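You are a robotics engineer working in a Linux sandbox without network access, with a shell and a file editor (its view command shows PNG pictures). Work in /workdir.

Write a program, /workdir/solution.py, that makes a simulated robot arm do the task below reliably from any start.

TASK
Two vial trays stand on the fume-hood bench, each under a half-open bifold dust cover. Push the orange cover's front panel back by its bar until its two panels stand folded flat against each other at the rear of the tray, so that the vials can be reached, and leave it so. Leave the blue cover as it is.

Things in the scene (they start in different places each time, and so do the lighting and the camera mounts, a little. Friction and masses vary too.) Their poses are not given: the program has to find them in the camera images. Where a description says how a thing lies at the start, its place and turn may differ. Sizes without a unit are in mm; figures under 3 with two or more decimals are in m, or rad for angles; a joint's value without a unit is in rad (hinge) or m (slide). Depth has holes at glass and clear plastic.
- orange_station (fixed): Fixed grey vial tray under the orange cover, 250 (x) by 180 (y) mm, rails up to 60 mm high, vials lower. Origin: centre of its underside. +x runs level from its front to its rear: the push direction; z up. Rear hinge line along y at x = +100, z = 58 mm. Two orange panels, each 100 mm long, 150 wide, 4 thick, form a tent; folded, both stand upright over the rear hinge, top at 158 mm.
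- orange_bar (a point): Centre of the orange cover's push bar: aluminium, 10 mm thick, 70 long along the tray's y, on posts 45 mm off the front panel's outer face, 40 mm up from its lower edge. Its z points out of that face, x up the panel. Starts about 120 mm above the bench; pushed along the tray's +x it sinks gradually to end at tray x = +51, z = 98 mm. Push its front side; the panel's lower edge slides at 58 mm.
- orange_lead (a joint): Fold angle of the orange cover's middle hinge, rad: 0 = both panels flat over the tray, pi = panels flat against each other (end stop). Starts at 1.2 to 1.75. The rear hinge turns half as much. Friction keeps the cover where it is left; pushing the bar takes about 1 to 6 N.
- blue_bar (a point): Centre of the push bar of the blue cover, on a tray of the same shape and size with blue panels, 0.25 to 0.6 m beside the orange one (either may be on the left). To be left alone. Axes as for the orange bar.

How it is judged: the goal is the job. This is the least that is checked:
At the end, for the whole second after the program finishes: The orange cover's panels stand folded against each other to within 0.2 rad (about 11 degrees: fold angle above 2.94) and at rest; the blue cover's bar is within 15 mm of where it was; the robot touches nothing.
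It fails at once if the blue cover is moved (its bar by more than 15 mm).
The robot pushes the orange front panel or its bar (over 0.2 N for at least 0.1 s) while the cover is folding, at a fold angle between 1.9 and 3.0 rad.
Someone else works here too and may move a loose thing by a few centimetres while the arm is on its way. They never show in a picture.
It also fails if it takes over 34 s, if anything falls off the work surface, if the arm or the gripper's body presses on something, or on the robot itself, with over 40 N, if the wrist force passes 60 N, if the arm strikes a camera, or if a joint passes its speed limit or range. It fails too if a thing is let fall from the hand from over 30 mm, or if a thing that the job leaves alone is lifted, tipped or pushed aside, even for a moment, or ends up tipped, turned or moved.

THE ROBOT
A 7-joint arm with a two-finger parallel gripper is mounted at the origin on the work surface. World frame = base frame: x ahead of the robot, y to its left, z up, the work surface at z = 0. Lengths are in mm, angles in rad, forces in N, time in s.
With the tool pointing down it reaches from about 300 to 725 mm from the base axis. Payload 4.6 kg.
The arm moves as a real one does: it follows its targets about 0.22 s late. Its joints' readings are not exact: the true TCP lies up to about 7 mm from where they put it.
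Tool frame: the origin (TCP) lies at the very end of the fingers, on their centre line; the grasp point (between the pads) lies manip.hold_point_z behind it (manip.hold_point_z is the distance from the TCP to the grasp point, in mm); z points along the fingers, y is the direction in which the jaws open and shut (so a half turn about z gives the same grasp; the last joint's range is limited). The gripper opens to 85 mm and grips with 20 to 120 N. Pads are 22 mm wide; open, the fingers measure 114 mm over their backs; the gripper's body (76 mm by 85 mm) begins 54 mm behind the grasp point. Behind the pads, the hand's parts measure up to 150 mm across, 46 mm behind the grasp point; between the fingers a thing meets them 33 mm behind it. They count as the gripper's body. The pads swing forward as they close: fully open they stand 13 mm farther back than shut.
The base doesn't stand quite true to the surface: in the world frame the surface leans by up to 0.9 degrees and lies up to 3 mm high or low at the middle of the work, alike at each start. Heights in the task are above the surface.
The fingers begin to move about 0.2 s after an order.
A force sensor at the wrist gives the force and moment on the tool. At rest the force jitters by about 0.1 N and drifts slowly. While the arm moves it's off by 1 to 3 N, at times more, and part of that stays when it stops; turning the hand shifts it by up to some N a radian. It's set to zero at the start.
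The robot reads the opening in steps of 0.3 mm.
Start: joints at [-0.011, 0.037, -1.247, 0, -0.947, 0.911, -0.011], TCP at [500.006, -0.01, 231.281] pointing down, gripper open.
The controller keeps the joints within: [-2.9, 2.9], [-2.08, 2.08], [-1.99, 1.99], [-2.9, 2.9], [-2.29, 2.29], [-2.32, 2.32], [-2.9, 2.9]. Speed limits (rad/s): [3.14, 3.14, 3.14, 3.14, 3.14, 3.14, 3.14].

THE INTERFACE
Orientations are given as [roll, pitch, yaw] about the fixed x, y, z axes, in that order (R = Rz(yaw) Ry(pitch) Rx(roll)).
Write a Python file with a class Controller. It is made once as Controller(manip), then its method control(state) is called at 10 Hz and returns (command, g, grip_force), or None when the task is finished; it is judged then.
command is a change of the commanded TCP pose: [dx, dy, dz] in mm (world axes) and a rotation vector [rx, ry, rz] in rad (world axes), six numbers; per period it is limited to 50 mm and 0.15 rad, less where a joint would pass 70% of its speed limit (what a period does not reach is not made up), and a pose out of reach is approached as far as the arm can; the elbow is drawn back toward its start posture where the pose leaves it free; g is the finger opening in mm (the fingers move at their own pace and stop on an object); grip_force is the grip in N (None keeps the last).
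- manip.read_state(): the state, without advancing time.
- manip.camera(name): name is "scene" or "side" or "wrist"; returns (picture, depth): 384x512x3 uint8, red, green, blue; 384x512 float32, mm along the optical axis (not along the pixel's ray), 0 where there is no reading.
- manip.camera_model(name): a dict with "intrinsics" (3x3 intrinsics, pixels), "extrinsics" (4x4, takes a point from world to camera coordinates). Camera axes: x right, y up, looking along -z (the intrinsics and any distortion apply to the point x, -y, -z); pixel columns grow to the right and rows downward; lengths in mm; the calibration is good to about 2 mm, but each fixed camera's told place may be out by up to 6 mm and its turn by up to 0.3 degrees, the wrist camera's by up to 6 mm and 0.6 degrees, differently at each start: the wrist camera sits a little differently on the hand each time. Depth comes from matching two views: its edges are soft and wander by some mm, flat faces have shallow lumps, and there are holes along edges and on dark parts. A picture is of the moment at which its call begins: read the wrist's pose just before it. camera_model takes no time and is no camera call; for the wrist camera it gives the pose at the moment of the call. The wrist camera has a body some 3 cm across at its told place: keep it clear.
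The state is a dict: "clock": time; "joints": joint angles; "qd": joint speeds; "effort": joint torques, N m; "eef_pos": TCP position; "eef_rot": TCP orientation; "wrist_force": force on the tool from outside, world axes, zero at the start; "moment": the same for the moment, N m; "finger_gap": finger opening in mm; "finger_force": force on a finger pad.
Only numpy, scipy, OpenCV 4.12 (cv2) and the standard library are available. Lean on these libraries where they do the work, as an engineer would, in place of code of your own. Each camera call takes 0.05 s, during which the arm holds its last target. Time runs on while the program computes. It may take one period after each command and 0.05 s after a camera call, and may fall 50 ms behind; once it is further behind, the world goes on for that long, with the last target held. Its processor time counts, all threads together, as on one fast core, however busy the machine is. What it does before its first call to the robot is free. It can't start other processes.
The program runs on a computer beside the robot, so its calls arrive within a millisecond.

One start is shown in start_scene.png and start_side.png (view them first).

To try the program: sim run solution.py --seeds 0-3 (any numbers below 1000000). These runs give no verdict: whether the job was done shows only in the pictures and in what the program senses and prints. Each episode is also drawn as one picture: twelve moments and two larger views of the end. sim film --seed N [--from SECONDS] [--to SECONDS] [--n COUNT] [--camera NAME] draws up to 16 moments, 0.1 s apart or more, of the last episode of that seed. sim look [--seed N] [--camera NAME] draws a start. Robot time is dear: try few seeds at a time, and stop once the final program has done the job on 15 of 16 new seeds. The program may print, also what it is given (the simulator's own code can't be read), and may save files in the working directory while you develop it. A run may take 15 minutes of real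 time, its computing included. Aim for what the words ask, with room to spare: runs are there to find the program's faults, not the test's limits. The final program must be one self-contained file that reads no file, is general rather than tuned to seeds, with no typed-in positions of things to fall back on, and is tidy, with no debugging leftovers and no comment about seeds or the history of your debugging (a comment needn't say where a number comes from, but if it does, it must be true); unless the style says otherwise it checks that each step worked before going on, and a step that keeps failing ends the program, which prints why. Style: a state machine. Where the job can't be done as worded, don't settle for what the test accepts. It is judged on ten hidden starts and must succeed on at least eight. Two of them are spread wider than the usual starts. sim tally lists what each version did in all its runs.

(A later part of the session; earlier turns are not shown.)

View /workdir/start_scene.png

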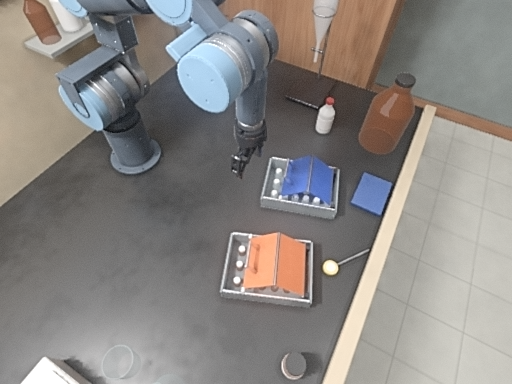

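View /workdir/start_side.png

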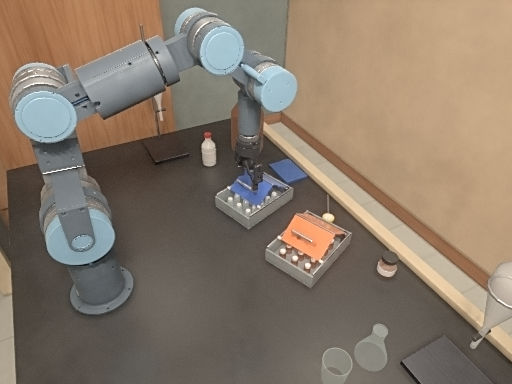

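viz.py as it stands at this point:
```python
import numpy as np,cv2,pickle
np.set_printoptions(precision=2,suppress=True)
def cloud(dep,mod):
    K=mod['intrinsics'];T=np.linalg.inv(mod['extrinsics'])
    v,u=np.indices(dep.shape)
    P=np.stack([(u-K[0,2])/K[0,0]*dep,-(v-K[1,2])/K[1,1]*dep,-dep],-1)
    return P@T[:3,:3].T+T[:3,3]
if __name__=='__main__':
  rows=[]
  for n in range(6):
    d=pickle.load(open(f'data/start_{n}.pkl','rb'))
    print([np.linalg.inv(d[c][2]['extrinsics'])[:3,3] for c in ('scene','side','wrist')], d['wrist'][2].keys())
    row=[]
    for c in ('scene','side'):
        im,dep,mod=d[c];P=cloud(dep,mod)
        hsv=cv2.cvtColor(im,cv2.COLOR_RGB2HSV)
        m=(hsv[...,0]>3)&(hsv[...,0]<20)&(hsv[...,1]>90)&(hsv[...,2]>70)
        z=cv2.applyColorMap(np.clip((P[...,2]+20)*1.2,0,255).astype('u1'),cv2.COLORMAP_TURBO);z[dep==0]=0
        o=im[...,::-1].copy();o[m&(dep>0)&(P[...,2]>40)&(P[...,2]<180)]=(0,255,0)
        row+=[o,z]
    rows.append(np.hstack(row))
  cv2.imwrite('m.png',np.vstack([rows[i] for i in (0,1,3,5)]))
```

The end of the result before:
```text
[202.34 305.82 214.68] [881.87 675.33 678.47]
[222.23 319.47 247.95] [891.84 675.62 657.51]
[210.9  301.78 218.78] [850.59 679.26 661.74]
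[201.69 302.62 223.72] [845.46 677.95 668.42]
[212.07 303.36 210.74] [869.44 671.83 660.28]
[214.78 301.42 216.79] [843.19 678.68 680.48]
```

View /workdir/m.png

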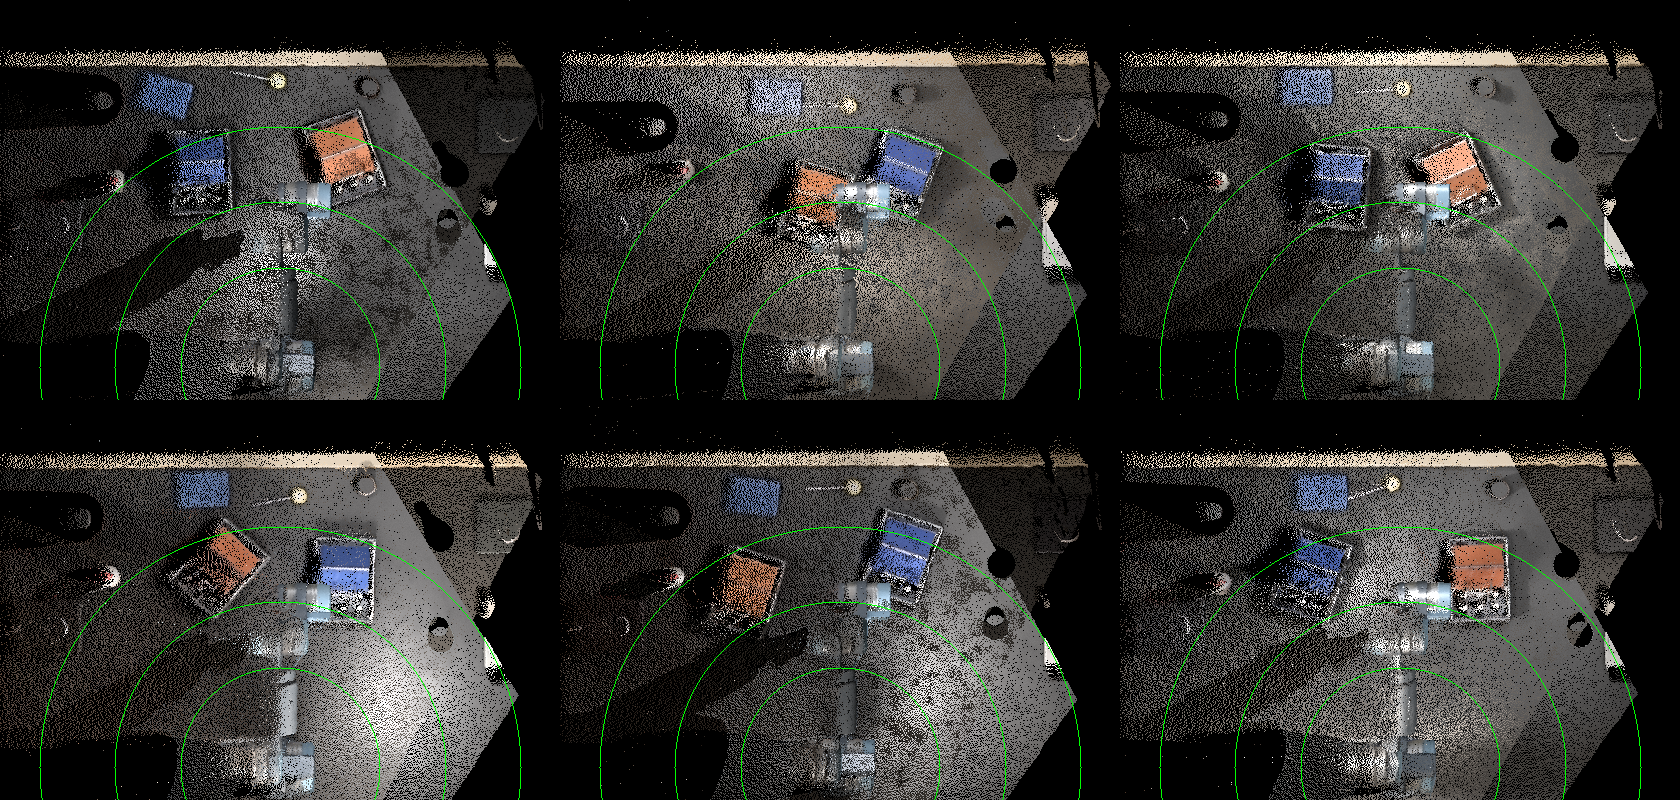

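```bash
cd /workdir; cat > solution.py <<'E'
"""Fold the orange bifold cover of a vial tray by pushing its bar.

SURVEY   find the orange tent with the two fixed cameras
INSPECT  measure it closely with the wrist camera
APPROACH, DESCEND   bring the nearly shut fingers down in front of the bar
PUSH     follow the bar's path to just short of the end stop
SEAT     creep on until the end stop is felt
BACK_OFF, RISE      leave the bar
VERIFY   measure the fold angle, and push again if the cover is not folded

Lengths are in mm, angles in rad, forces in N, times in s.
"""
from dataclasses import dataclass, replace

import cv2
import numpy as np
from scipy import ndimage
from scipy.optimize import least_squares
from scipy.spatial.transform import Rotation

# Tray and cover, in the tray's frame. A panel's slope is half the fold angle.
TRAY_HALF_LENGTH, TRAY_HALF_WIDTH = 125.0, 90.0
HINGE_X, HINGE_Z = 100.0, 58.0
PANEL_LENGTH, PANEL_HALF_WIDTH, PANEL_THICKNESS = 100.0, 75.0, 4.0
BAR_UP, BAR_OUT = 40.0, 45.0 + PANEL_THICKNESS
BAR_RADIUS, BAR_HALF_LENGTH = 5.0, 35.0
UPRIGHT = np.pi / 2
FOLDED_ANGLE = 3.04         # least measured fold angle that counts as folded

# Hand.
PAD_HALF_WIDTH = 11.0
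CONTACT_DEPTH = 16.0        # the bar meets the pads this far behind the TCP
LEAN = 0.3                  # the hand leans back, away from the rising panels
OPEN_GAP, PUSH_GAP, GRIP_FORCE = 85.0, 8.0, 20.0

# Motion.
PERIOD = 0.1
VIEW_POINT = (-45.0, 0.0, 235.0)    # TCP in the tray's frame while looking
STAND_OFF = 35.0            # gap between fingers and bar on the way down
SEAT_ZONE = 15.0            # creep this far either side of the expected stop
TRAVEL_SPEED, NEAR_SPEED, PUSH_SPEED, SEAT_SPEED = 200.0, 90.0, 45.0, 8.0
TURN_SPEED = 0.6
BUMP_FORCE, STOP_FORCE = 15.0, 11.0
MAX_TRIES = 3
LAST_PUSH_START = 20.0      # a later push would not end within the time allowed


# ---------------------------------------------------------------- geometry

def ridge_at(slope):
    """The middle hinge in the tray's frame."""
    return np.array([HINGE_X - PANEL_LENGTH * np.cos(slope), 0.0,
                     HINGE_Z + PANEL_LENGTH * np.sin(slope)])


def bar_at(slope):
    """The bar's centre in the tray's frame."""
    c, s = np.cos(slope), np.sin(slope)
    return ridge_at(slope) - (PANEL_LENGTH - BAR_UP) * np.array([c, 0.0, s]) \
        + BAR_OUT * np.array([-s, 0.0, c])


def bar_path(x):
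    """The point of the bar's path at tray x, continued level past its ends."""
    path = np.array([bar_at(slope) for slope in np.linspace(0.5, UPRIGHT, 20)])
    return np.array([x, 0.0, np.interp(x, path[:, 0], path[:, 2])])


@dataclass(frozen=True)
class Cover:
    """A tray's pose in the world and the slope of its cover's panels."""
    origin: np.ndarray
    yaw: float
    slope: float

    @classmethod
    def from_ridge(cls, ridge, yaw, slope):
        return cls(ridge - Rotation.from_euler("z", yaw).apply(ridge_at(slope)), yaw, slope)

    @property
    def axes(self):
        c, s = np.cos(self.yaw), np.sin(self.yaw)
        return np.array([[c, -s, 0.0], [s, c, 0.0], [0.0, 0.0, 1.0]])

    @property
    def ridge(self):
        return self.to_world(ridge_at(self.slope))

    @property
    def hand_rotation(self):
        return Rotation.from_euler("xyz", [np.pi, -LEAN, self.yaw])

    def to_world(self, points):
        return np.asarray(points) @ self.axes.T + self.origin

    def to_tray(self, points):
        return (points - self.origin) @ self.axes

    def reversed(self):
        """The same tent with front and rear exchanged."""
        return Cover.from_ridge(self.ridge, self.yaw + np.pi, self.slope)

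    def tcp_pushing(self, bar_x):
        """Where the TCP is when the fingers touch a bar at tray x = bar_x."""
        offset = [-(PAD_HALF_WIDTH + BAR_RADIUS), 0.0, CONTACT_DEPTH]
        return self.to_world(bar_path(bar_x)) + self.hand_rotation.apply(offset)

    def panel_offsets(self, points):
        """Each point's offset from the nearer panel's outer face: off it, past its ends, past its sides."""
        x, y, z = (self.to_tray(points) - ridge_at(self.slope)).T
        c, s = np.cos(self.slope), np.sin(self.slope)
        down = np.abs(x) * c - z * s
        return np.stack([np.abs(x) * s + z * c - PANEL_THICKNESS,
                         down - np.clip(down, 0.0, PANEL_LENGTH),
                         y - np.clip(y, -PANEL_HALF_WIDTH, PANEL_HALF_WIDTH)], axis=1)

    def on_panels(self, points, tolerance):
        return points[np.linalg.norm(self.panel_offsets(points), axis=1) < tolerance]

    def on_bar(self, points, tolerance):
        x, y, z = (self.to_tray(points) - bar_at(self.slope)).T
        return points[(np.hypot(x, z) < BAR_RADIUS + tolerance) & (np.abs(y) < BAR_HALF_LENGTH)]

    def on_open_front(self, points):
        """The points on the part of the tray that the cover leaves open."""
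        x, y, z = self.to_tray(points).T
        edge = HINGE_X - 2 * PANEL_LENGTH * np.cos(self.slope)
        return points[(x > -TRAY_HALF_LENGTH - 5) & (x < edge - 40)
                      & (np.abs(y) < TRAY_HALF_WIDTH + 5) & (z > 25) & (z < 70)]


# -------------------------------------------------------------- perception

def capture(manip, cameras):
    """World points at the height of the trays: all of them, and the orange ones."""
    every, orange = [], []
    for name in cameras:
        model = manip.camera_model(name)
        picture, depth = manip.camera(name)
        k, to_world = model["intrinsics"], np.linalg.inv(model["extrinsics"])
        rows, cols = np.nonzero(depth > 0)
        d = depth[rows, cols]
        points = np.stack([(cols - k[0, 2]) / k[0, 0] * d, (k[1, 2] - rows) / k[1, 1] * d, -d], axis=1)
        points = points @ to_world[:3, :3].T + to_world[:3, 3]
        hsv = cv2.cvtColor(picture, cv2.COLOR_RGB2HSV)
        mask = cv2.erode(cv2.inRange(hsv, (3, 70, 45), (24, 255, 255)), np.ones((3, 3), np.uint8))
        height = points[:, 2]
        keep = (height > 15) & (height < 185) & (np.hypot(points[:, 0], points[:, 1]) < 1000)
        every.append(points[keep])
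        orange.append(points[keep & (mask[rows, cols] > 0) & (height > 45)])
    return np.vstack(every), np.vstack(orange)


def thin(points, count):
    return points[::max(1, len(points) // count)]


def clusters(points, cell=12.0, least=80):
    """Groups of points that hang together as seen from above."""
    if len(points) < least:
        return []
    cells = ((points[:, :2] - points[:, :2].min(axis=0)) / cell).astype(int)
    grid = np.zeros(cells.max(axis=0) + 1, bool)
    grid[tuple(cells.T)] = True
    labels = ndimage.label(ndimage.binary_dilation(grid), np.ones((3, 3)))[0][tuple(cells.T)]
    return [points[labels == label] for label in np.flatnonzero(np.bincount(labels) >= least)]


def fit_tent(points, guess, count):
    """The cover whose panels best fit the points, starting from a guess."""
    sample = thin(points, count)

    def cover(p):
        return Cover(p[:3], p[3], p[4])

    fit = least_squares(lambda p: cover(p).panel_offsets(sample).ravel(),
                        [*guess.origin, guess.yaw, guess.slope], loss="cauchy", f_scale=3.0,
                        x_scale=[1, 1, 1, 0.02, 0.02], ftol=1e-3, max_nfev=25)
    return cover(fit.x)


def centred(cover, points):
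    """The cover shifted sideways to the middle of the panels' visible width."""
    y = cover.to_tray(cover.on_panels(points, 6.0))[:, 1]
    return replace(cover, origin=cover.to_world([0.0, np.percentile(y, [1, 99]).mean(), 0.0]))


def coverage(cover, points, tolerance, cell=15.0):
    """About what share of the panels' area has points on it; 0 for an impossible cover."""
    if abs(cover.origin[2]) > 30 or not 0.35 < cover.slope < UPRIGHT + 0.1:
        return 0.0
    x, y, z = (cover.to_tray(cover.on_panels(points, tolerance)) - ridge_at(cover.slope)).T
    cells = np.floor(np.stack([np.copysign(np.hypot(x, z), x), y], axis=1) / cell)
    return len(np.unique(cells, axis=0)) * cell ** 2 / (4 * PANEL_LENGTH * PANEL_HALF_WIDTH)


def facing_forward(cover, points):
    """Of the tent's two readings, the one with the bar and the open tray at its front."""
    return max((cover, cover.reversed()),
               key=lambda c: 3 * len(c.on_bar(points, 8.0)) + len(c.on_open_front(points)))


def find_cover(points, orange):
    """Search the whole bench for the orange tent; None if it is not seen."""
    best, best_score = None, 0.3
    for group in clusters(orange):
        if np.ptp(group[:, :2], axis=0).max() > 400:
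            continue
        ridge = np.append(np.median(group[:, :2], axis=0), ridge_at(0.75)[2])
        for yaw in np.arange(4) * np.pi / 4:
            cover = fit_tent(group, Cover.from_ridge(ridge, yaw, 0.75), 200)
            score = coverage(cover, group, 5.0) * len(cover.on_panels(group, 8.0)) / len(group)
            if score > best_score:
                best, best_score = cover, score
    return None if best is None else facing_forward(best, points)


def refine_cover(guess, points, orange):
    """Fit the cover to a close view; None unless its panels are well seen."""
    near = guess.on_panels(orange, 45.0)
    if len(near) < 500:
        return None
    cover = fit_tent(near, guess, 1000)
    if coverage(cover, near, 4.0) < 0.5:
        return None
    return facing_forward(centred(cover, near), points)


def measure_slope(cover, orange):
    """The panels' slope on a tray of known pose; None unless they are seen."""
    x, y, z = cover.to_tray(orange).T
    near = thin(orange[(np.abs(x) < TRAY_HALF_LENGTH) & (np.abs(y) < PANEL_HALF_WIDTH) & (z > HINGE_Z)], 600)
    if len(near) < 200:
        return None
    slopes = np.arange(0.4, UPRIGHT + 0.06, 0.01)
    errors = [np.minimum(np.linalg.norm(replace(cover, slope=s).panel_offsets(near), axis=1), 10.0).mean()
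              for s in slopes]
    return slopes[np.argmin(errors)] if min(errors) < 6.0 else None


# ----------------------------------------------------------- state machine

class Move:
    """A smooth straight move of the commanded pose."""

    def __init__(self, start, goal, speed):
        self.start, self.goal = start, goal
        self.turn = (goal[1] * start[1].inv()).as_rotvec()
        duration = max(np.linalg.norm(goal[0] - start[0]) / speed, np.linalg.norm(self.turn) / TURN_SPEED)
        self.steps, self.step = max(3, int(np.ceil(duration / PERIOD))), 0

    @property
    def overtime(self):
        return (self.step - self.steps) * PERIOD

    def next_pose(self):
        self.step += 1
        t = min(1.0, self.step / self.steps)
        share = t * t * (3 - 2 * t)
        return (self.start[0] + share * (self.goal[0] - self.start[0]),
                Rotation.from_rotvec(share * self.turn) * self.start[1])


class Controller:
    """Each state is a method that runs once a period and returns the next state, or None to stay."""

    def __init__(self, manip):
        self.manip = manip
        self.state = self.survey
        self.sensed = None          # this period's robot state
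        self.target = None          # commanded TCP position and rotation
        self.gap = OPEN_GAP
        self.move = None
        self.force_zero = None      # wrist force when the state began
        self.free_force = None      # wrist force just before the push
        self.cover = None
        self.bar_x = None           # tray x to which the fingers are pushing the bar
        self.tries = {}
        self.failure = None

    def control(self, state):
        self.sensed = state
        if self.target is None:
            self.target = self.pose
            self.force_zero = self.force
        before = self.target
        following = self.state()
        if following is not None:
            self.state, self.move, self.force_zero = following, None, self.force
        if self.state == self.finished:
            return None
        command = np.concatenate([self.target[0] - before[0], (self.target[1] * before[1].inv()).as_rotvec()])
        return command, self.gap, GRIP_FORCE

    # Helpers.

    @property
    def pose(self):
        return np.array(self.sensed["eef_pos"], float), Rotation.from_euler("xyz", self.sensed["eef_rot"])

    @property
    def force(self):
        return np.array(self.sensed["wrist_force"], float)

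    @property
    def resistance(self):
        """The force against the push."""
        return (self.free_force - self.force) @ self.cover.axes[:, 0]

    def fail(self, reason):
        print(f"Failed: {reason}.")
        return self.finished

    def retry(self, state, reason):
        """Go to the state, unless this has gone wrong too often."""
        self.tries[reason] = self.tries.get(reason, 0) + 1
        return state if self.tries[reason] < MAX_TRIES else self.fail(reason)

    def finished(self):
        return None

    # States.
E
cat > t_perc.py <<'E'
import pickle,time,glob,numpy as np
from solution import *
np.set_printoptions(precision=1,suppress=True)
class M:
    def __init__(s,d):s.d=d
    def camera_model(s,n):return s.d[n][2]
    def camera(s,n):return s.d[n][:2]
if __name__=='__main__':
  for f in sorted(glob.glob('data/start_*')):
    m=M(pickle.load(open(f,'rb')))
    for cams in (('scene','side'),('scene',),('side',)):
        t=time.time();P,O=capture(m,cams);c=find_cover(P,O);t=time.time()-t
        if c is None: print(f,cams,None);continue
        r=c.reversed()
        g=c.on_panels(O,40)
        print(f,cams,c.origin,round((c.yaw+np.pi)%(2*np.pi)-np.pi,3),round(2*c.slope,3),'cov',round(coverage(c,O,5),2),round(len(c.on_panels(g,8))/len(g),2),'bar',len(c.on_bar(P,8)),len(r.on_bar(P,8)),'front',len(c.on_open_front(P)),len(r.on_open_front(P)),round(t,2),len(clusters(O)))
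E
python3 t_perc.py
```

```text
data/start_0.pkl ('scene', 'side') [ 628.7 -194.5   -5.8] 0.356 1.217 cov 1.08 0.93 bar 115 0 front 636 7 0.27 2
data/start_0.pkl ('scene',) [ 628.1 -192.6   -5. ] 0.35 1.206 cov 1.05 0.95 bar 67 0 front 289 0 0.15 2
data/start_0.pkl ('side',) [ 625.5 -196.3   -9.8] 0.343 1.202 cov 0.96 0.9 bar 46 0 front 367 19 0.11 1
data/start_1.pkl ('scene', 'side') [482.6  78.8  -0.6] -0.292 1.529 cov 1.04 0.93 bar 29 0 front 316 1 0.23 2
data/start_1.pkl ('scene',) [479.2  74.4   0. ] -0.298 1.542 cov 0.93 0.96 bar 15 0 front 146 0 0.2 2
data/start_1.pkl ('side',) [486.3  84.1  -0. ] -0.271 1.532 cov 0.92 0.88 bar 13 0 front 170 2 0.08 1
data/start_2.pkl ('scene', 'side') [ 557.7 -172.    -6.6] 0.439 1.282 cov 1.08 0.94 bar 93 0 front 672 23 0.15 1
data/start_2.pkl ('scene',) [ 559.  -177.1   -5.6] 0.449 1.27 cov 1.04 0.96 bar 47 0 front 269 0 0.1 1
data/start_2.pkl ('side',) [ 559.5 -171.6   -7.2] 0.434 1.294 cov 0.89 0.91 bar 44 0 front 408 18 0.11 1
data/start_3.pkl ('scene', 'side') [595.  183.1   0.8] -0.732 1.552 cov 1.03 0.93 bar 17 0 front 492 0 0.21 2
data/start_3.pkl ('scene',) [597.4 183.2   2.2] -0.752 1.497 cov 0.99 0.97 bar 13 0 front 247 0 0.18 2
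data/start_3.pkl ('side',) [596.7 185.9  -1.3] -0.725 1.534 cov 0.67 0.85 bar 2 0 front 215 0 0.09 1
data/start_4.pkl ('scene', 'side') [523.3 288.4   5. ] -0.294 1.292 cov 1.09 0.92 bar 19 0 front 160 1 0.22 2
data/start_4.pkl ('scene',) [522.2 286.7   5.3] -0.291 1.302 cov 1.05 0.94 bar 14 0 front 72 0 0.17 2
data/start_4.pkl ('side',) [526.2 291.8   4.8] -0.324 1.249 cov 0.88 0.87 bar 7 0 front 67 1 0.09 1
data/start_5.pkl ('scene', 'side') [ 563.7 -235.4   -1.7] 0.054 1.752 cov 1.13 0.94 bar 92 0 front 1034 12 0.28 3
data/start_5.pkl ('scene',) [ 562.3 -236.3    0.3] 0.048 1.75 cov 1.1 0.98 bar 60 0 front 536 0 0.25 3
data/start_5.pkl ('side',) [ 559.2 -230.2   -7.2] 0.066 1.813 cov 0.53 0.9 bar 41 0 front 571 32 0.12 1
```

```bash
cd /workdir; python3 - <<'E'
s=open('solution.py').read()
s=s[:s.index("    def finished(self):")]
s+='''    def drive(self, position, speed, then, rotation=None):
        """Make one period of a force-guarded move; gives `then` once the hand is there."""
        if self.move is None:
            rotation = self.cover.hand_rotation if rotation is None else rotation
            self.move = Move(self.target, (position, rotation), speed)
        if np.linalg.norm(self.force - self.force_zero) > BUMP_FORCE:
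            self.target, self.safe_pose = self.pose, self.move.start
            return self.recoil
        self.target = self.move.next_pose()
        if self.move.overtime < SETTLE_TIME:
            return None
        (at, turned), (goal, goal_turn) = self.pose, self.move.goal
        if np.linalg.norm(at - goal) < 2.5 and (turned * goal_turn.inv()).magnitude() < 0.02:
            return then
        if self.move.overtime < 2 * SETTLE_TIME:
            return None
        # The arm drops what it cannot reach in a period, so start afresh from where it is.
        self.target = self.pose
        return self.retry(self.state, f"the arm does not reach its pose in {self.state.__name__}")

    def withdraw(self, goal, then):
        """Make one period of a move out of contact, which no force interrupts."""
        if self.move is None:
            self.move = Move(self.target, goal, NEAR_SPEED)
        self.target = self.move.next_pose()
        return then if self.move.overtime >= SETTLE_TIME else None

    def advance(self, speed, limit):
        """Carry the fingers one period along the bar's path; True at the limit."""
        self.bar_x = min(self.bar_x + speed * PERIOD, limit)
        self.target = self.cover.tcp_pushing(self.bar_x), self.cover.hand_rotation
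        return self.bar_x >= limit

    def above(self, bar_x):
        """The point at viewing height over the TCP's place for this bar position."""
        return np.append(self.cover.tcp_pushing(bar_x)[:2], self.cover.to_world(VIEW_POINT)[2])

    # States.

    def survey(self):
        self.cover = find_cover(*capture(self.manip, ("scene", "side")))
        if self.cover is None:
            return self.retry(self.clear_view, "the orange cover is not found")
        return self.go_look

    def clear_view(self):
        position, rotation = self.target
        return self.drive(position + [-60.0, 0.0, 60.0], TRAVEL_SPEED, self.survey, rotation)

    def go_look(self):
        self.gap = OPEN_GAP
        return self.drive(self.cover.to_world(VIEW_POINT), TRAVEL_SPEED, self.inspect)

    def inspect(self):
        points, orange = capture(self.manip, ("wrist",))
        cover = refine_cover(self.cover, points, orange)
        if cover is None or len(cover.on_bar(points, 6.0)) < 50:
            return self.retry(self.survey, "the wrist camera does not see the cover and its bar")
        turned_about = np.cos(cover.yaw - self.cover.yaw) < 0
        self.cover = cover
        if turned_about:
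            return self.retry(self.go_look, "the cover's front cannot be told from its rear")
        return self.approach

    def approach(self):
        self.gap = PUSH_GAP
        self.bar_x = bar_at(self.cover.slope)[0] - STAND_OFF
        return self.drive(self.above(self.bar_x), TRAVEL_SPEED, self.descend)

    def descend(self):
        return self.drive(self.cover.tcp_pushing(self.bar_x), NEAR_SPEED, self.get_ready)

    def get_ready(self):
        if abs(self.sensed["finger_gap"] - PUSH_GAP) > 4.0:
            return self.retry(self.descend, "the fingers do not close")
        self.free_force = self.force
        return self.push

    def push(self):
        if self.resistance > BUMP_FORCE:
            return self.back_off
        return self.seat if self.advance(PUSH_SPEED, BAR_END_X - SEAT_ZONE) else None

    def seat(self):
        if self.resistance > STOP_FORCE or self.advance(SEAT_SPEED, BAR_END_X + SEAT_ZONE):
            return self.back_off
        return None

    def back_off(self):
        return self.withdraw((self.target[0] - STAND_OFF * self.cover.axes[:, 0], self.target[1]), self.rise)

    def rise(self):
        return self.drive(self.above(self.bar_x - 2 * STAND_OFF), NEAR_SPEED, self.go_verify)

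    def go_verify(self):
        return self.drive(self.cover.to_world(VIEW_POINT), TRAVEL_SPEED, self.verify)

    def verify(self):
        slope = measure_slope(self.cover, capture(self.manip, ("wrist",))[1])
        if slope is None:
            return self.retry(self.verify, "the cover is not seen after the push")
        if 2 * slope >= FOLDED_ANGLE:
            print(f"Folded: the fold angle measures {2 * slope:.2f} rad.")
            return self.finished
        if self.sensed["clock"] > LAST_PUSH_START:
            return self.fail(f"no time to push again, with the fold angle at {2 * slope:.2f} rad")
        self.cover = replace(self.cover, slope=slope)
        return self.retry(self.approach, "the cover does not fold")

    def recoil(self):
        return self.withdraw(self.safe_pose, self.recover)

    def recover(self):
        return self.retry(self.survey, "the hand keeps bumping into something")

    def finished(self):
        return None
'''
s=s.replace("PERIOD = 0.1\n","PERIOD = 0.1\nSETTLE_TIME = 0.4\n").replace("UPRIGHT = np.pi / 2\n","BAR_END_X = HINGE_X - BAR_OUT\nUPRIGHT = np.pi / 2\n")
s=s.replace("        self.cover = None\n","        self.safe_pose = None       # where to go back to after a bump\n        self.cover = None\n")
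open('solution.py','w').write(s)
E
cat > devtail.py <<'E'

import pickle, os
_Base = Controller
class _Rec:
    def __init__(s, m): s.m=m; s.shots=[]; s.mod=None
    def camera_model(s,n): s.mod=s.m.camera_model(n); return s.mod
    def camera(s,n):
        r=s.m.camera(n); s.shots.append((n,*r,s.mod)); return r
class Controller(_Base):
    def __init__(s, m):
        s.rec=_Rec(m); super().__init__(s.rec); s.log=[]; s.covers=[]
    def control(s, st):
        np.set_printoptions(precision=1,suppress=True)
        name=s.state.__name__
        out=super().control(st)
        s.log.append((name,st,s.bar_x,s.target[0]))
        if s.state.__name__!=name:
            c=s.cover; extra=''
            if name in('survey','inspect') and c is not None:
                extra=f'{c.origin} yaw {c.yaw:.3f} fold {2*c.slope:.3f}'; s.covers.append((c.origin,c.yaw,c.slope))
            if name in('push','seat'):
                extra=f'cmd bar_x {s.bar_x:.1f} actual {s.bar_x+(s.pose[0]-s.target[0])@c.axes[:,0]:.1f} R {s.resistance:.1f} max {max((s.free_force-l[1]["wrist_force"])@c.axes[:,0] for l in s.log if l[0]==name):.1f}'
            if extra or s.state.__name__ in('recoil','finished'): print(f"{st['clock']:.1f} {name}->{s.state.__name__} {extra}")
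        if out is None:
            for n in ('scene','side'): s.rec.camera_model(n); s.rec.camera(n)
            key='%d_%d'%tuple(s.covers[0][0][:2]) if s.covers else 'none'
            pickle.dump(dict(log=s.log,shots=s.rec.shots,covers=s.covers),open(f'/workdir/data/run_{key}.pkl','wb'))
        return out
E
cat solution.py devtail.py > dev.py; sim run dev.py --seeds 1
```

```text
seed 1: ran (15.3 s)
  peaks (forces smoothed over 0.04 s; joint_speed as a share of its limit): {'wrist_N': 21.53, 'joint_speed': 0.32}
  printed:
    0.0 survey->go_look [ 628.7 -194.5   -5.8] yaw 0.356 fold 1.217
    1.8 inspect->approach [ 628.7 -198.     3.9] yaw 0.345 fold 1.215
    7.7 push->seat cmd bar_x 36.0 actual 22.3 R 3.1 max 4.5
    10.1 seat->back_off cmd bar_x 54.4 actual 51.8 R 13.6 max 13.6
    Folded: the fold angle measures 3.12 rad.
    13.8 verify->finished 
seed 1 drawn, picture: /workdir/pics/film_7_1.png
1 run
```

View /workdir/pics/film_7_1.png

```bash
cd /workdir; cat > an.py <<'E'
import sys,pickle
from viz import *
from solution import *
d=pickle.load(open(sys.argv[1],'rb'))
c=Cover(*d['covers'][-1])
if len(sys.argv)>2:
  for n,st,bx,t in d['log']:
    print(f"{st['clock']:.1f} {n:9s}",c.to_tray(np.array(st['eef_pos'])),c.to_tray(t),st['wrist_force']@c.axes,round(st['finger_gap'],1))
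rows=[]
for n,im,dep,mod in d['shots']:
    if n!='wrist':continue
    P=cloud(dep,mod);z=cv2.applyColorMap(np.clip((P[...,2]+20)*1.2,0,255).astype('u1'),cv2.COLORMAP_TURBO);z[dep==0]=0
    T=c.to_tray(P[dep>0]);C=im[dep>0];k=(abs(T[:,1])<25)
    s=np.zeros((384,512,3),'u1')+60;u=((T[k,0]+130)*2).astype(int);v=(370-T[k,2]*2).astype(int);ok=(u>=0)&(u<512)&(v>=0)&(v<384);s[v[ok],u[ok]]=C[k][ok][:,::-1]
    f=lambda p:(int((p[0]+130)*2),int(370-p[2]*2))
    for a in (c.slope,UPRIGHT):
        cv2.circle(s,f(bar_at(a)),10,(0,255,0));cv2.line(s,f(ridge_at(a)),f((100,0,58)),(0,255,0));cv2.line(s,f(ridge_at(a)),f((100-200*np.cos(a),0,58)),(0,255,0))
    rows.append(np.hstack([im[...,::-1],z,s]))
cv2.imwrite('m.png',np.vstack(rows))
E
python3 an.py data/run_628*.pkl v
```

View /workdir/m.png

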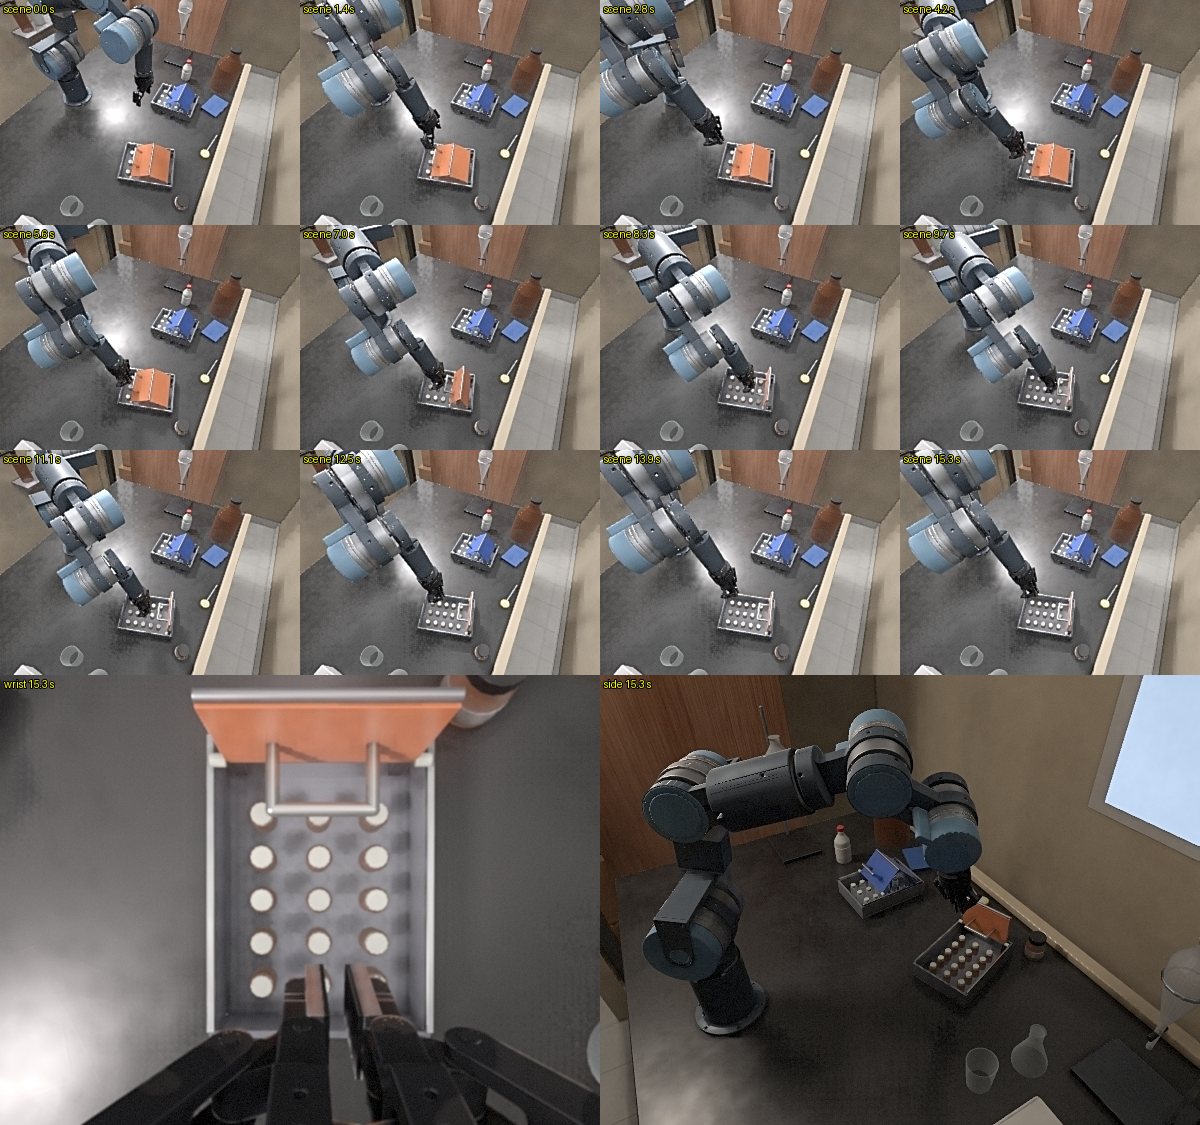

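```text
0.0 survey    [-54.24 229.94 227.17] [-54.24 229.94 227.17] [0. 0. 0.] 85.4
0.2 go_look   [-54.23 229.94 227.22] [-54.03 225.47 227.14] [-0.1  -0.04 -0.17] 85.4
0.3 go_look   [-54.17 229.89 227.27] [-53.47 213.12 227.04] [-0.09  0.19 -0.04] 85.4
0.4 go_look   [-54.1  228.08 227.58] [-52.62 194.45 226.88] [0.25 0.42 0.38] 84.9
0.5 go_look   [-53.63 221.82 227.54] [-51.55 171.06 226.69] [0.35 1.29 0.51] 84.9
0.6 go_look   [-52.95 210.14 227.37] [-50.33 144.51 226.48] [0.18 1.   0.13] 84.9
0.7 go_look   [-51.98 192.93 227.17] [-49.05 116.38 226.25] [ 0.47  0.7  -0.83] 84.9
0.8 go_look   [-50.75 171.24 226.93] [-47.77  88.25 226.02] [-0.08  0.14  0.18] 84.9
0.9 go_look   [-49.32 146.38 227.14] [-46.55  61.7  225.8 ] [0.18 0.77 0.19] 84.9
1.0 go_look   [-48.2  120.02 226.39] [-45.49  38.31 225.61] [0.04 0.01 1.18] 84.9
1.1 go_look   [-47.08  93.45 225.71] [-44.63  19.65 225.45] [-0.94  0.73  0.19] 84.9
1.2 go_look   [-45.88  67.96 225.52] [-44.07   7.29 225.35] [ 0.13  0.23 -0.25] 84.9
1.3 go_look   [-44.96  45.25 225.38] [-43.86   2.82 225.32] [-0.24  0.07  1.46] 84.9
1.4 go_look   [-44.37  26.92 225.29] [-43.86   2.82 225.32] [0.71 0.03 0.13] 84.9
1.5 go_look   [-43.96  14.35 225.27] [-43.86   2.82 225.32] [ 0.01 -0.24  0.2 ] 84.9
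1.6 go_look   [-43.84   7.54 225.35] [-43.86   2.82 225.32] [ 0.01  0.88 -0.24] 84.9
1.7 go_look   [-43.84   4.61 225.48] [-43.86   2.82 225.32] [-0.04  0.42  0.29] 84.9
1.8 inspect   [-43.76   3.53 225.56] [-43.86   2.82 225.32] [0.09 0.62 0.76] 84.9
1.9 approach  [-43.65   3.02 225.58] [-53.4    2.38 226.83] [0.36 0.65 0.34] 84.9
2.0 approach  [-43.77   2.77 225.62] [-74.38   1.41 230.16] [0.47 1.14 0.11] 84.9
2.1 approach  [-47.16   2.09 226.57] [-95.37   0.44 233.49] [1.37 1.15 0.12] 84.9
2.2 approach  [-58.27   1.71 228.09] [-104.9   -0.   235. ] [ 1.82  0.48 -0.16] 72.9
2.4 approach  [-74.7    0.87 230.81] [-104.9   -0.   235. ] [0.26 0.74 0.82] 58.5
2.5 approach  [-89.55   0.1  233.34] [-104.9   -0.   235. ] [-0.62 -0.04  0.75] 43.5
2.5 approach  [-98.27  -0.25 234.65] [-104.9   -0.   235. ] [-0.18  0.66  0.21] 27.8
2.6 approach  [-102.06   -0.3   235.03] [-104.9   -0.   235. ] [0.23 0.69 0.72] 11.7
2.8 approach  [-103.58   -0.17  235.09] [-104.9   -0.   235. ] [0.32 0.37 0.56] 8.0
2.9 descend   [-104.19   -0.08  235.11] [-104.9    -0.    233.28] [0.5  0.5  0.53] 8.0
3.0 descend   [-104.44   -0.05  235.11] [-104.9    -0.    228.45] [0.3  0.57 0.36] 8.0
3.0 descend   [-104.55   -0.08  234.5 ] [-104.9    -0.    220.98] [0.19 0.34 0.52] 8.0
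3.1 descend   [-104.64    0.    232.11] [-104.9    -0.    211.35] [0.48 0.48 1.  ] 8.0
3.2 descend   [-104.8     0.33  227.27] [-104.9    -0.    200.04] [0.73 0.81 0.27] 8.0
3.4 descend   [-104.76    0.31  220.21] [-104.9    -0.    187.54] [-0.55  0.09  0.6 ] 8.0
3.5 descend   [-104.62    0.11  211.18] [-104.9    -0.    174.31] [0.17 0.8  1.15] 8.0
3.5 descend   [-104.58   -0.02  200.52] [-104.9    -0.    160.85] [0.19 0.83 0.18] 8.0
3.6 descend   [-104.56   -0.26  188.89] [-104.9    -0.    147.63] [ 0.26  0.52 -0.23] 8.0
3.8 descend   [-104.66   -0.42  176.03] [-104.9    -0.    135.12] [1.32 0.25 0.49] 8.0
3.9 descend   [-104.84   -0.55  162.75] [-104.9    -0.    123.82] [ 0.66  0.75 -0.06] 8.0
4.0 descend   [-104.99   -0.62  149.68] [-104.9    -0.    114.19] [-0.71  0.47 -0.94] 8.0
4.0 descend   [-105.06   -0.61  137.36] [-104.9    -0.    106.72] [0.43 1.04 0.52] 8.0
4.2 descend   [-104.86   -0.4   126.29] [-104.9    -0.    101.88] [0.4  0.13 0.67] 8.0
4.2 descend   [-104.77   -0.25  116.84] [-104.9    -0.    100.16] [ 0.06 -0.05 -0.04] 8.0
4.3 descend   [-104.76   -0.18  109.48] [-104.9    -0.    100.16] [0.3  0.44 0.71] 8.0
4.5 descend   [-104.75   -0.12  104.69] [-104.9    -0.    100.16] [-0.02  0.44  0.53] 8.0
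4.5 descend   [-104.73   -0.13  102.26] [-104.9    -0.    100.16] [0.51 0.43 0.52] 8.0
4.7 descend   [-104.7    -0.16  101.26] [-104.9    -0.    100.16] [0.21 0.13 0.67] 8.0
4.8 get_ready [-104.69   -0.18  100.84] [-104.9    -0.    100.16] [0.39 0.68 0.57] 8.0
4.8 push      [-104.7    -0.16  100.63] [-100.4    -0.    100.16] [0.43 0.54 0.5 ] 8.0
5.0 push      [-104.61   -0.11  100.47] [-95.9   -0.   100.16] [-0.07  0.23  0.72] 8.0
5.0 push      [-103.09    0.3    99.74] [-91.4    0.   100.16] [-0.44  0.66  0.4 ] 8.0
5.2 push      [-99.47   0.27  99.97] [-86.9   -0.   100.16] [0.09 0.38 0.84] 8.0
5.2 push      [-95.56   0.16 100.18] [-82.4   -0.   100.16] [-0.01  0.77 -0.18] 8.0
5.3 push      [-91.46  -0.01 100.25] [-77.9   -0.   100.16] [-0.2   0.13  0.4 ] 8.0
5.5 push      [-87.09  -0.05 100.32] [-73.4   -0.   100.44] [0.11 0.36 0.19] 8.0
5.5 push      [-82.66  -0.07 100.36] [-68.9   -0.   101.11] [0.36 0.28 0.65] 8.0
5.7 push      [-78.2   -0.09 100.49] [-64.4   -0.   101.21] [0.25 0.46 0.01] 8.0
5.8 push      [-73.74  -0.11 100.82] [-59.9   -0.   101.02] [0.43 1.16 0.2 ] 8.0
5.8 push      [-69.55  -0.06 101.04] [-55.4   -0.   100.63] [-4.06 -0.16  1.1 ] 8.0
6.0 push      [-65.31  -0.11 100.97] [-50.9   0.  100.1] [-3.87  0.51 -1.33] 8.0
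6.0 push      [-60.74  -0.05 100.67] [-46.4   -0.    99.47] [-3.13 -1.   -3.6 ] 8.0
6.2 push      [-56.28  -0.02 100.23] [-41.9   -0.    98.75] [-3.26 -1.1  -6.09] 8.0
6.2 push      [-51.71   0.01  99.79] [-37.4   -0.    97.97] [-3.19 -0.41 -5.69] 8.0
6.3 push      [-47.01   0.06  99.38] [-32.9  -0.   97.1] [-3.44 -0.54 -6.42] 8.0
6.5 push      [-42.39   0.07  98.82] [-28.4   -0.    96.18] [-2.87 -0.29 -6.17] 8.0
6.5 push      [-37.83   0.05  98.12] [-23.9   -0.    95.23] [-2.83  0.55 -5.55] 8.0
6.7 push      [-33.29   0.03  97.33] [-19.4   -0.    94.22] [-3.07  0.12 -5.6 ] 8.0
6.8 push      [-28.76   0.01  96.47] [-14.9   -0.    93.18] [-2.62  0.44 -5.28] 8.0
6.8 push      [-24.25  -0.03  95.54] [-10.4   -0.    92.11] [-2.71  0.85 -5.7 ] 8.0
7.0 push      [-19.75  -0.06  94.56] [-5.9  -0.   90.98] [-3.13  1.02 -5.19] 8.0
7.0 push      [-15.24  -0.08  93.54] [-1.4  -0.   89.85] [-2.39  0.45 -5.57] 8.0
7.2 push      [-10.74  -0.11  92.48] [ 3.1  -0.   88.67] [-2.62  1.26 -4.91] 8.0
7.2 push      [-6.24 -0.12 91.37] [ 7.6  -0.   87.47] [-2.82  0.53 -5.1 ] 8.0
7.3 push      [-1.74 -0.15 90.24] [12.1   0.   86.24] [-3.27  0.39 -4.82] 8.0
7.5 push      [ 2.76 -0.16 89.07] [16.6  -0.   84.99] [-2.32  0.38 -4.46] 8.0
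7.5 push      [ 7.25 -0.17 87.88] [21.1  -0.   83.71] [-2.83  0.1  -4.81] 8.0
7.7 push      [11.76 -0.18 86.66] [25.44 -0.   82.46] [-2.68 -0.1  -4.68] 8.0
7.8 seat      [16.26 -0.2  85.41] [26.24 -0.   82.22] [-2.87 -0.45 -4.08] 8.0
7.8 seat      [20.63 -0.21 84.18] [27.04 -0.   81.99] [-2.49  0.54 -4.49] 8.0
8.0 seat      [23.81 -0.2  83.3 ] [27.84 -0.   81.76] [-1.77 -0.29 -3.94] 8.0
8.1 seat      [25.67 -0.18 82.81] [28.64 -0.   81.52] [-2.09  0.13 -4.01] 8.0
8.2 seat      [26.87 -0.18 82.45] [29.44 -0.   81.29] [-2.01 -0.43 -3.69] 8.0
8.2 seat      [27.83 -0.19 82.17] [30.24 -0.   81.05] [-2.22 -0.34 -3.78] 8.0
8.3 seat      [28.7  -0.19 81.89] [31.04 -0.   80.82] [-2.12 -0.43 -3.61] 8.0
8.4 seat      [29.53 -0.19 81.64] [31.84 -0.   80.58] [-1.77 -0.47 -3.69] 8.0
8.6 seat      [30.35 -0.18 81.39] [32.64 -0.   80.34] [-1.92 -0.41 -3.33] 8.0
8.7 seat      [31.15 -0.18 81.14] [33.44 -0.   80.1 ] [-2.03 -0.61 -3.47] 8.0
8.8 seat      [31.95 -0.17 80.9 ] [34.24 -0.   79.86] [-1.82 -0.92 -3.2 ] 8.0
8.8 seat      [32.75 -0.17 80.66] [35.04 -0.   79.62] [-1.86 -1.   -3.25] 8.0
8.9 seat      [33.55 -0.17 80.41] [35.84 -0.   79.37] [-1.96 -1.   -3.3 ] 8.0
9.1 seat      [34.34 -0.16 80.16] [36.64 -0.   79.13] [-1.78 -1.22 -3.34] 8.0
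9.2 seat      [35.14 -0.16 79.91] [37.44 -0.   78.89] [-1.7  -1.27 -2.98] 8.0
9.2 seat      [35.98 -0.13 79.7 ] [38.24 -0.   78.65] [-1.51 -1.18 -2.9 ] 8.0
9.3 seat      [36.76 -0.14 79.45] [39.04 -0.   78.41] [-1.9  -1.32 -2.82] 8.0
9.4 seat      [37.55 -0.14 79.19] [39.84 -0.   78.17] [-1.87 -1.2  -2.67] 8.0
9.6 seat      [38.38 -0.11 78.98] [40.64 -0.   77.99] [-1.49 -1.07 -2.61] 8.0
9.7 seat      [39.17 -0.13 78.73] [41.44 -0.   77.99] [-1.59 -1.34 -2.43] 8.0
9.8 seat      [39.94 -0.11 78.49] [42.24 -0.   77.99] [-1.64 -1.29 -2.28] 8.0
9.8 seat      [40.74 -0.06 78.33] [43.04 -0.   77.99] [-1.9  -0.95 -2.54] 8.0
9.9 seat      [41.06 -0.07 78.15] [43.84  0.   77.99] [-8.08 -0.73  0.94] 8.0
10.1 seat      [41.25 -0.08 78.04] [43.84  0.   77.99] [-13.16  -0.1    4.49] 8.0
10.2 back_off  [41.4  -0.1  77.95] [38.37  0.   77.99] [-18.34   0.42   7.58] 8.0
10.2 back_off  [41.45 -0.15 77.91] [26.34 -0.   77.99] [-19.89   0.98   8.96] 8.0
10.3 back_off  [40.84 -0.3  78.23] [14.31 -0.   77.99] [-2.86  2.81 -0.38] 8.0
10.4 back_off  [36.79 -0.61 78.99] [ 8.84  0.   77.99] [0.94 0.55 1.34] 8.0
10.6 back_off  [27.11 -0.02 78.72] [ 8.84  0.   77.99] [ 0.07 -0.04  0.04] 8.0
10.7 back_off  [18.18 -0.14 78.59] [ 8.84  0.   77.99] [-0.01  0.33  0.27] 8.0
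10.8 back_off  [12.98 -0.26 78.52] [ 8.84  0.   77.99] [0.23 0.66 0.28] 8.0
10.8 back_off  [10.69 -0.26 78.4 ] [ 8.84  0.   77.99] [0.09 0.87 0.66] 8.0
10.9 rise      [ 9.75 -0.19 78.3 ] [ 8.53  0.   79.39] [0.51 0.65 0.63] 8.0
11.1 rise      [ 9.37 -0.11 78.27] [ 7.64  0.   83.37] [0.34 0.64 0.44] 8.0
11.2 rise      [ 9.13 -0.16 78.75] [ 6.25  0.   89.62] [0.45 0.49 0.02] 8.0
11.2 rise      [ 8.48  0.01 80.13] [ 4.43 -0.   97.8 ] [0.56 0.49 0.31] 8.0
11.3 rise      [ 7.4   0.33 83.88] [  2.24  -0.   107.6 ] [0.73 0.9  0.01] 8.0
11.4 rise      [ 6.33  0.24 90.21] [ -0.23  -0.   118.69] [ 0.29  0.13 -0.11] 8.0
11.6 rise      [ 4.81  0.23 98.29] [ -2.92   0.   130.75] [0.12 0.24 0.68] 8.0
11.7 rise      [  2.76   0.12 107.83] [ -5.75   0.   143.46] [-0.05  0.06  0.24] 8.0
11.8 rise      [  0.28  -0.09 118.58] [ -8.66  -0.   156.49] [0.3  0.18 0.47] 8.0
11.8 rise      [ -2.34  -0.17 130.33] [-11.56  -0.   169.52] [-0.23  0.59  1.03] 8.0
11.9 rise      [ -5.1   -0.23 142.74] [-14.39  -0.   182.23] [0.47 0.09 0.81] 8.0
12.1 rise      [ -7.95  -0.26 155.49] [-17.08   0.   194.29] [0.77 0.19 0.26] 8.0
12.2 rise      [-10.85  -0.32 168.26] [-19.56  -0.   205.38] [ 0.35  0.67 -0.09] 8.0
12.2 rise      [-13.74  -0.42 180.73] [-21.74   0.   215.18] [0.33 0.98 0.48] 8.0
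12.3 rise      [-16.54  -0.54 192.58] [-23.56  -0.   223.37] [0.7  0.11 0.1 ] 8.0
12.4 rise      [-19.08  -0.6  203.5 ] [-24.96  -0.   229.62] [0.4  0.39 0.91] 8.0
12.6 rise      [-21.11  -0.43 213.23] [-25.84  -0.   233.6 ] [0.63 0.48 1.18] 8.0
12.7 rise      [-22.86  -0.3  221.38] [-26.16  -0.   235.  ] [0.39 0.53 1.11] 8.0
12.8 rise      [-24.25  -0.25 227.59] [-26.16  -0.   235.  ] [-0.36  0.15  0.97] 8.0
12.8 rise      [-25.16  -0.2  231.63] [-26.16  -0.   235.  ] [0.51 0.59 0.71] 8.0
12.9 rise      [-25.64  -0.14 233.65] [-26.16  -0.   235.  ] [0.33 0.67 0.94] 8.0
13.1 rise      [-25.87  -0.08 234.48] [-26.16  -0.   235.  ] [0.05 0.49 0.64] 8.0
13.2 go_verify [-25.95  -0.06 234.84] [-31.04  -0.   235.  ] [0.11 0.48 0.39] 8.0
13.2 go_verify [-26.06  -0.1  235.11] [-40.11  -0.   235.  ] [0.65 0.58 0.24] 8.0
13.3 go_verify [-27.9   -0.11 235.89] [-45.  -0. 235.] [0.94 0.45 0.38] 8.0
13.4 go_verify [-32.79  -0.08 235.73] [-45.  -0. 235.] [ 0.02 -0.1   0.51] 8.0
13.6 go_verify [-38.52  -0.06 235.6 ] [-45.  -0. 235.] [0.08 0.6  0.72] 8.0
13.7 go_verify [-42.16  -0.13 235.52] [-45.  -0. 235.] [0.46 0.4  0.3 ] 8.0
13.8 go_verify [-43.75  -0.18 235.41] [-45.  -0. 235.] [0.36 0.37 0.58] 8.0
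13.8 verify    [-44.39  -0.12 235.3 ] [-45.  -0. 235.] [0.4  0.59 0.14] 8.0
```

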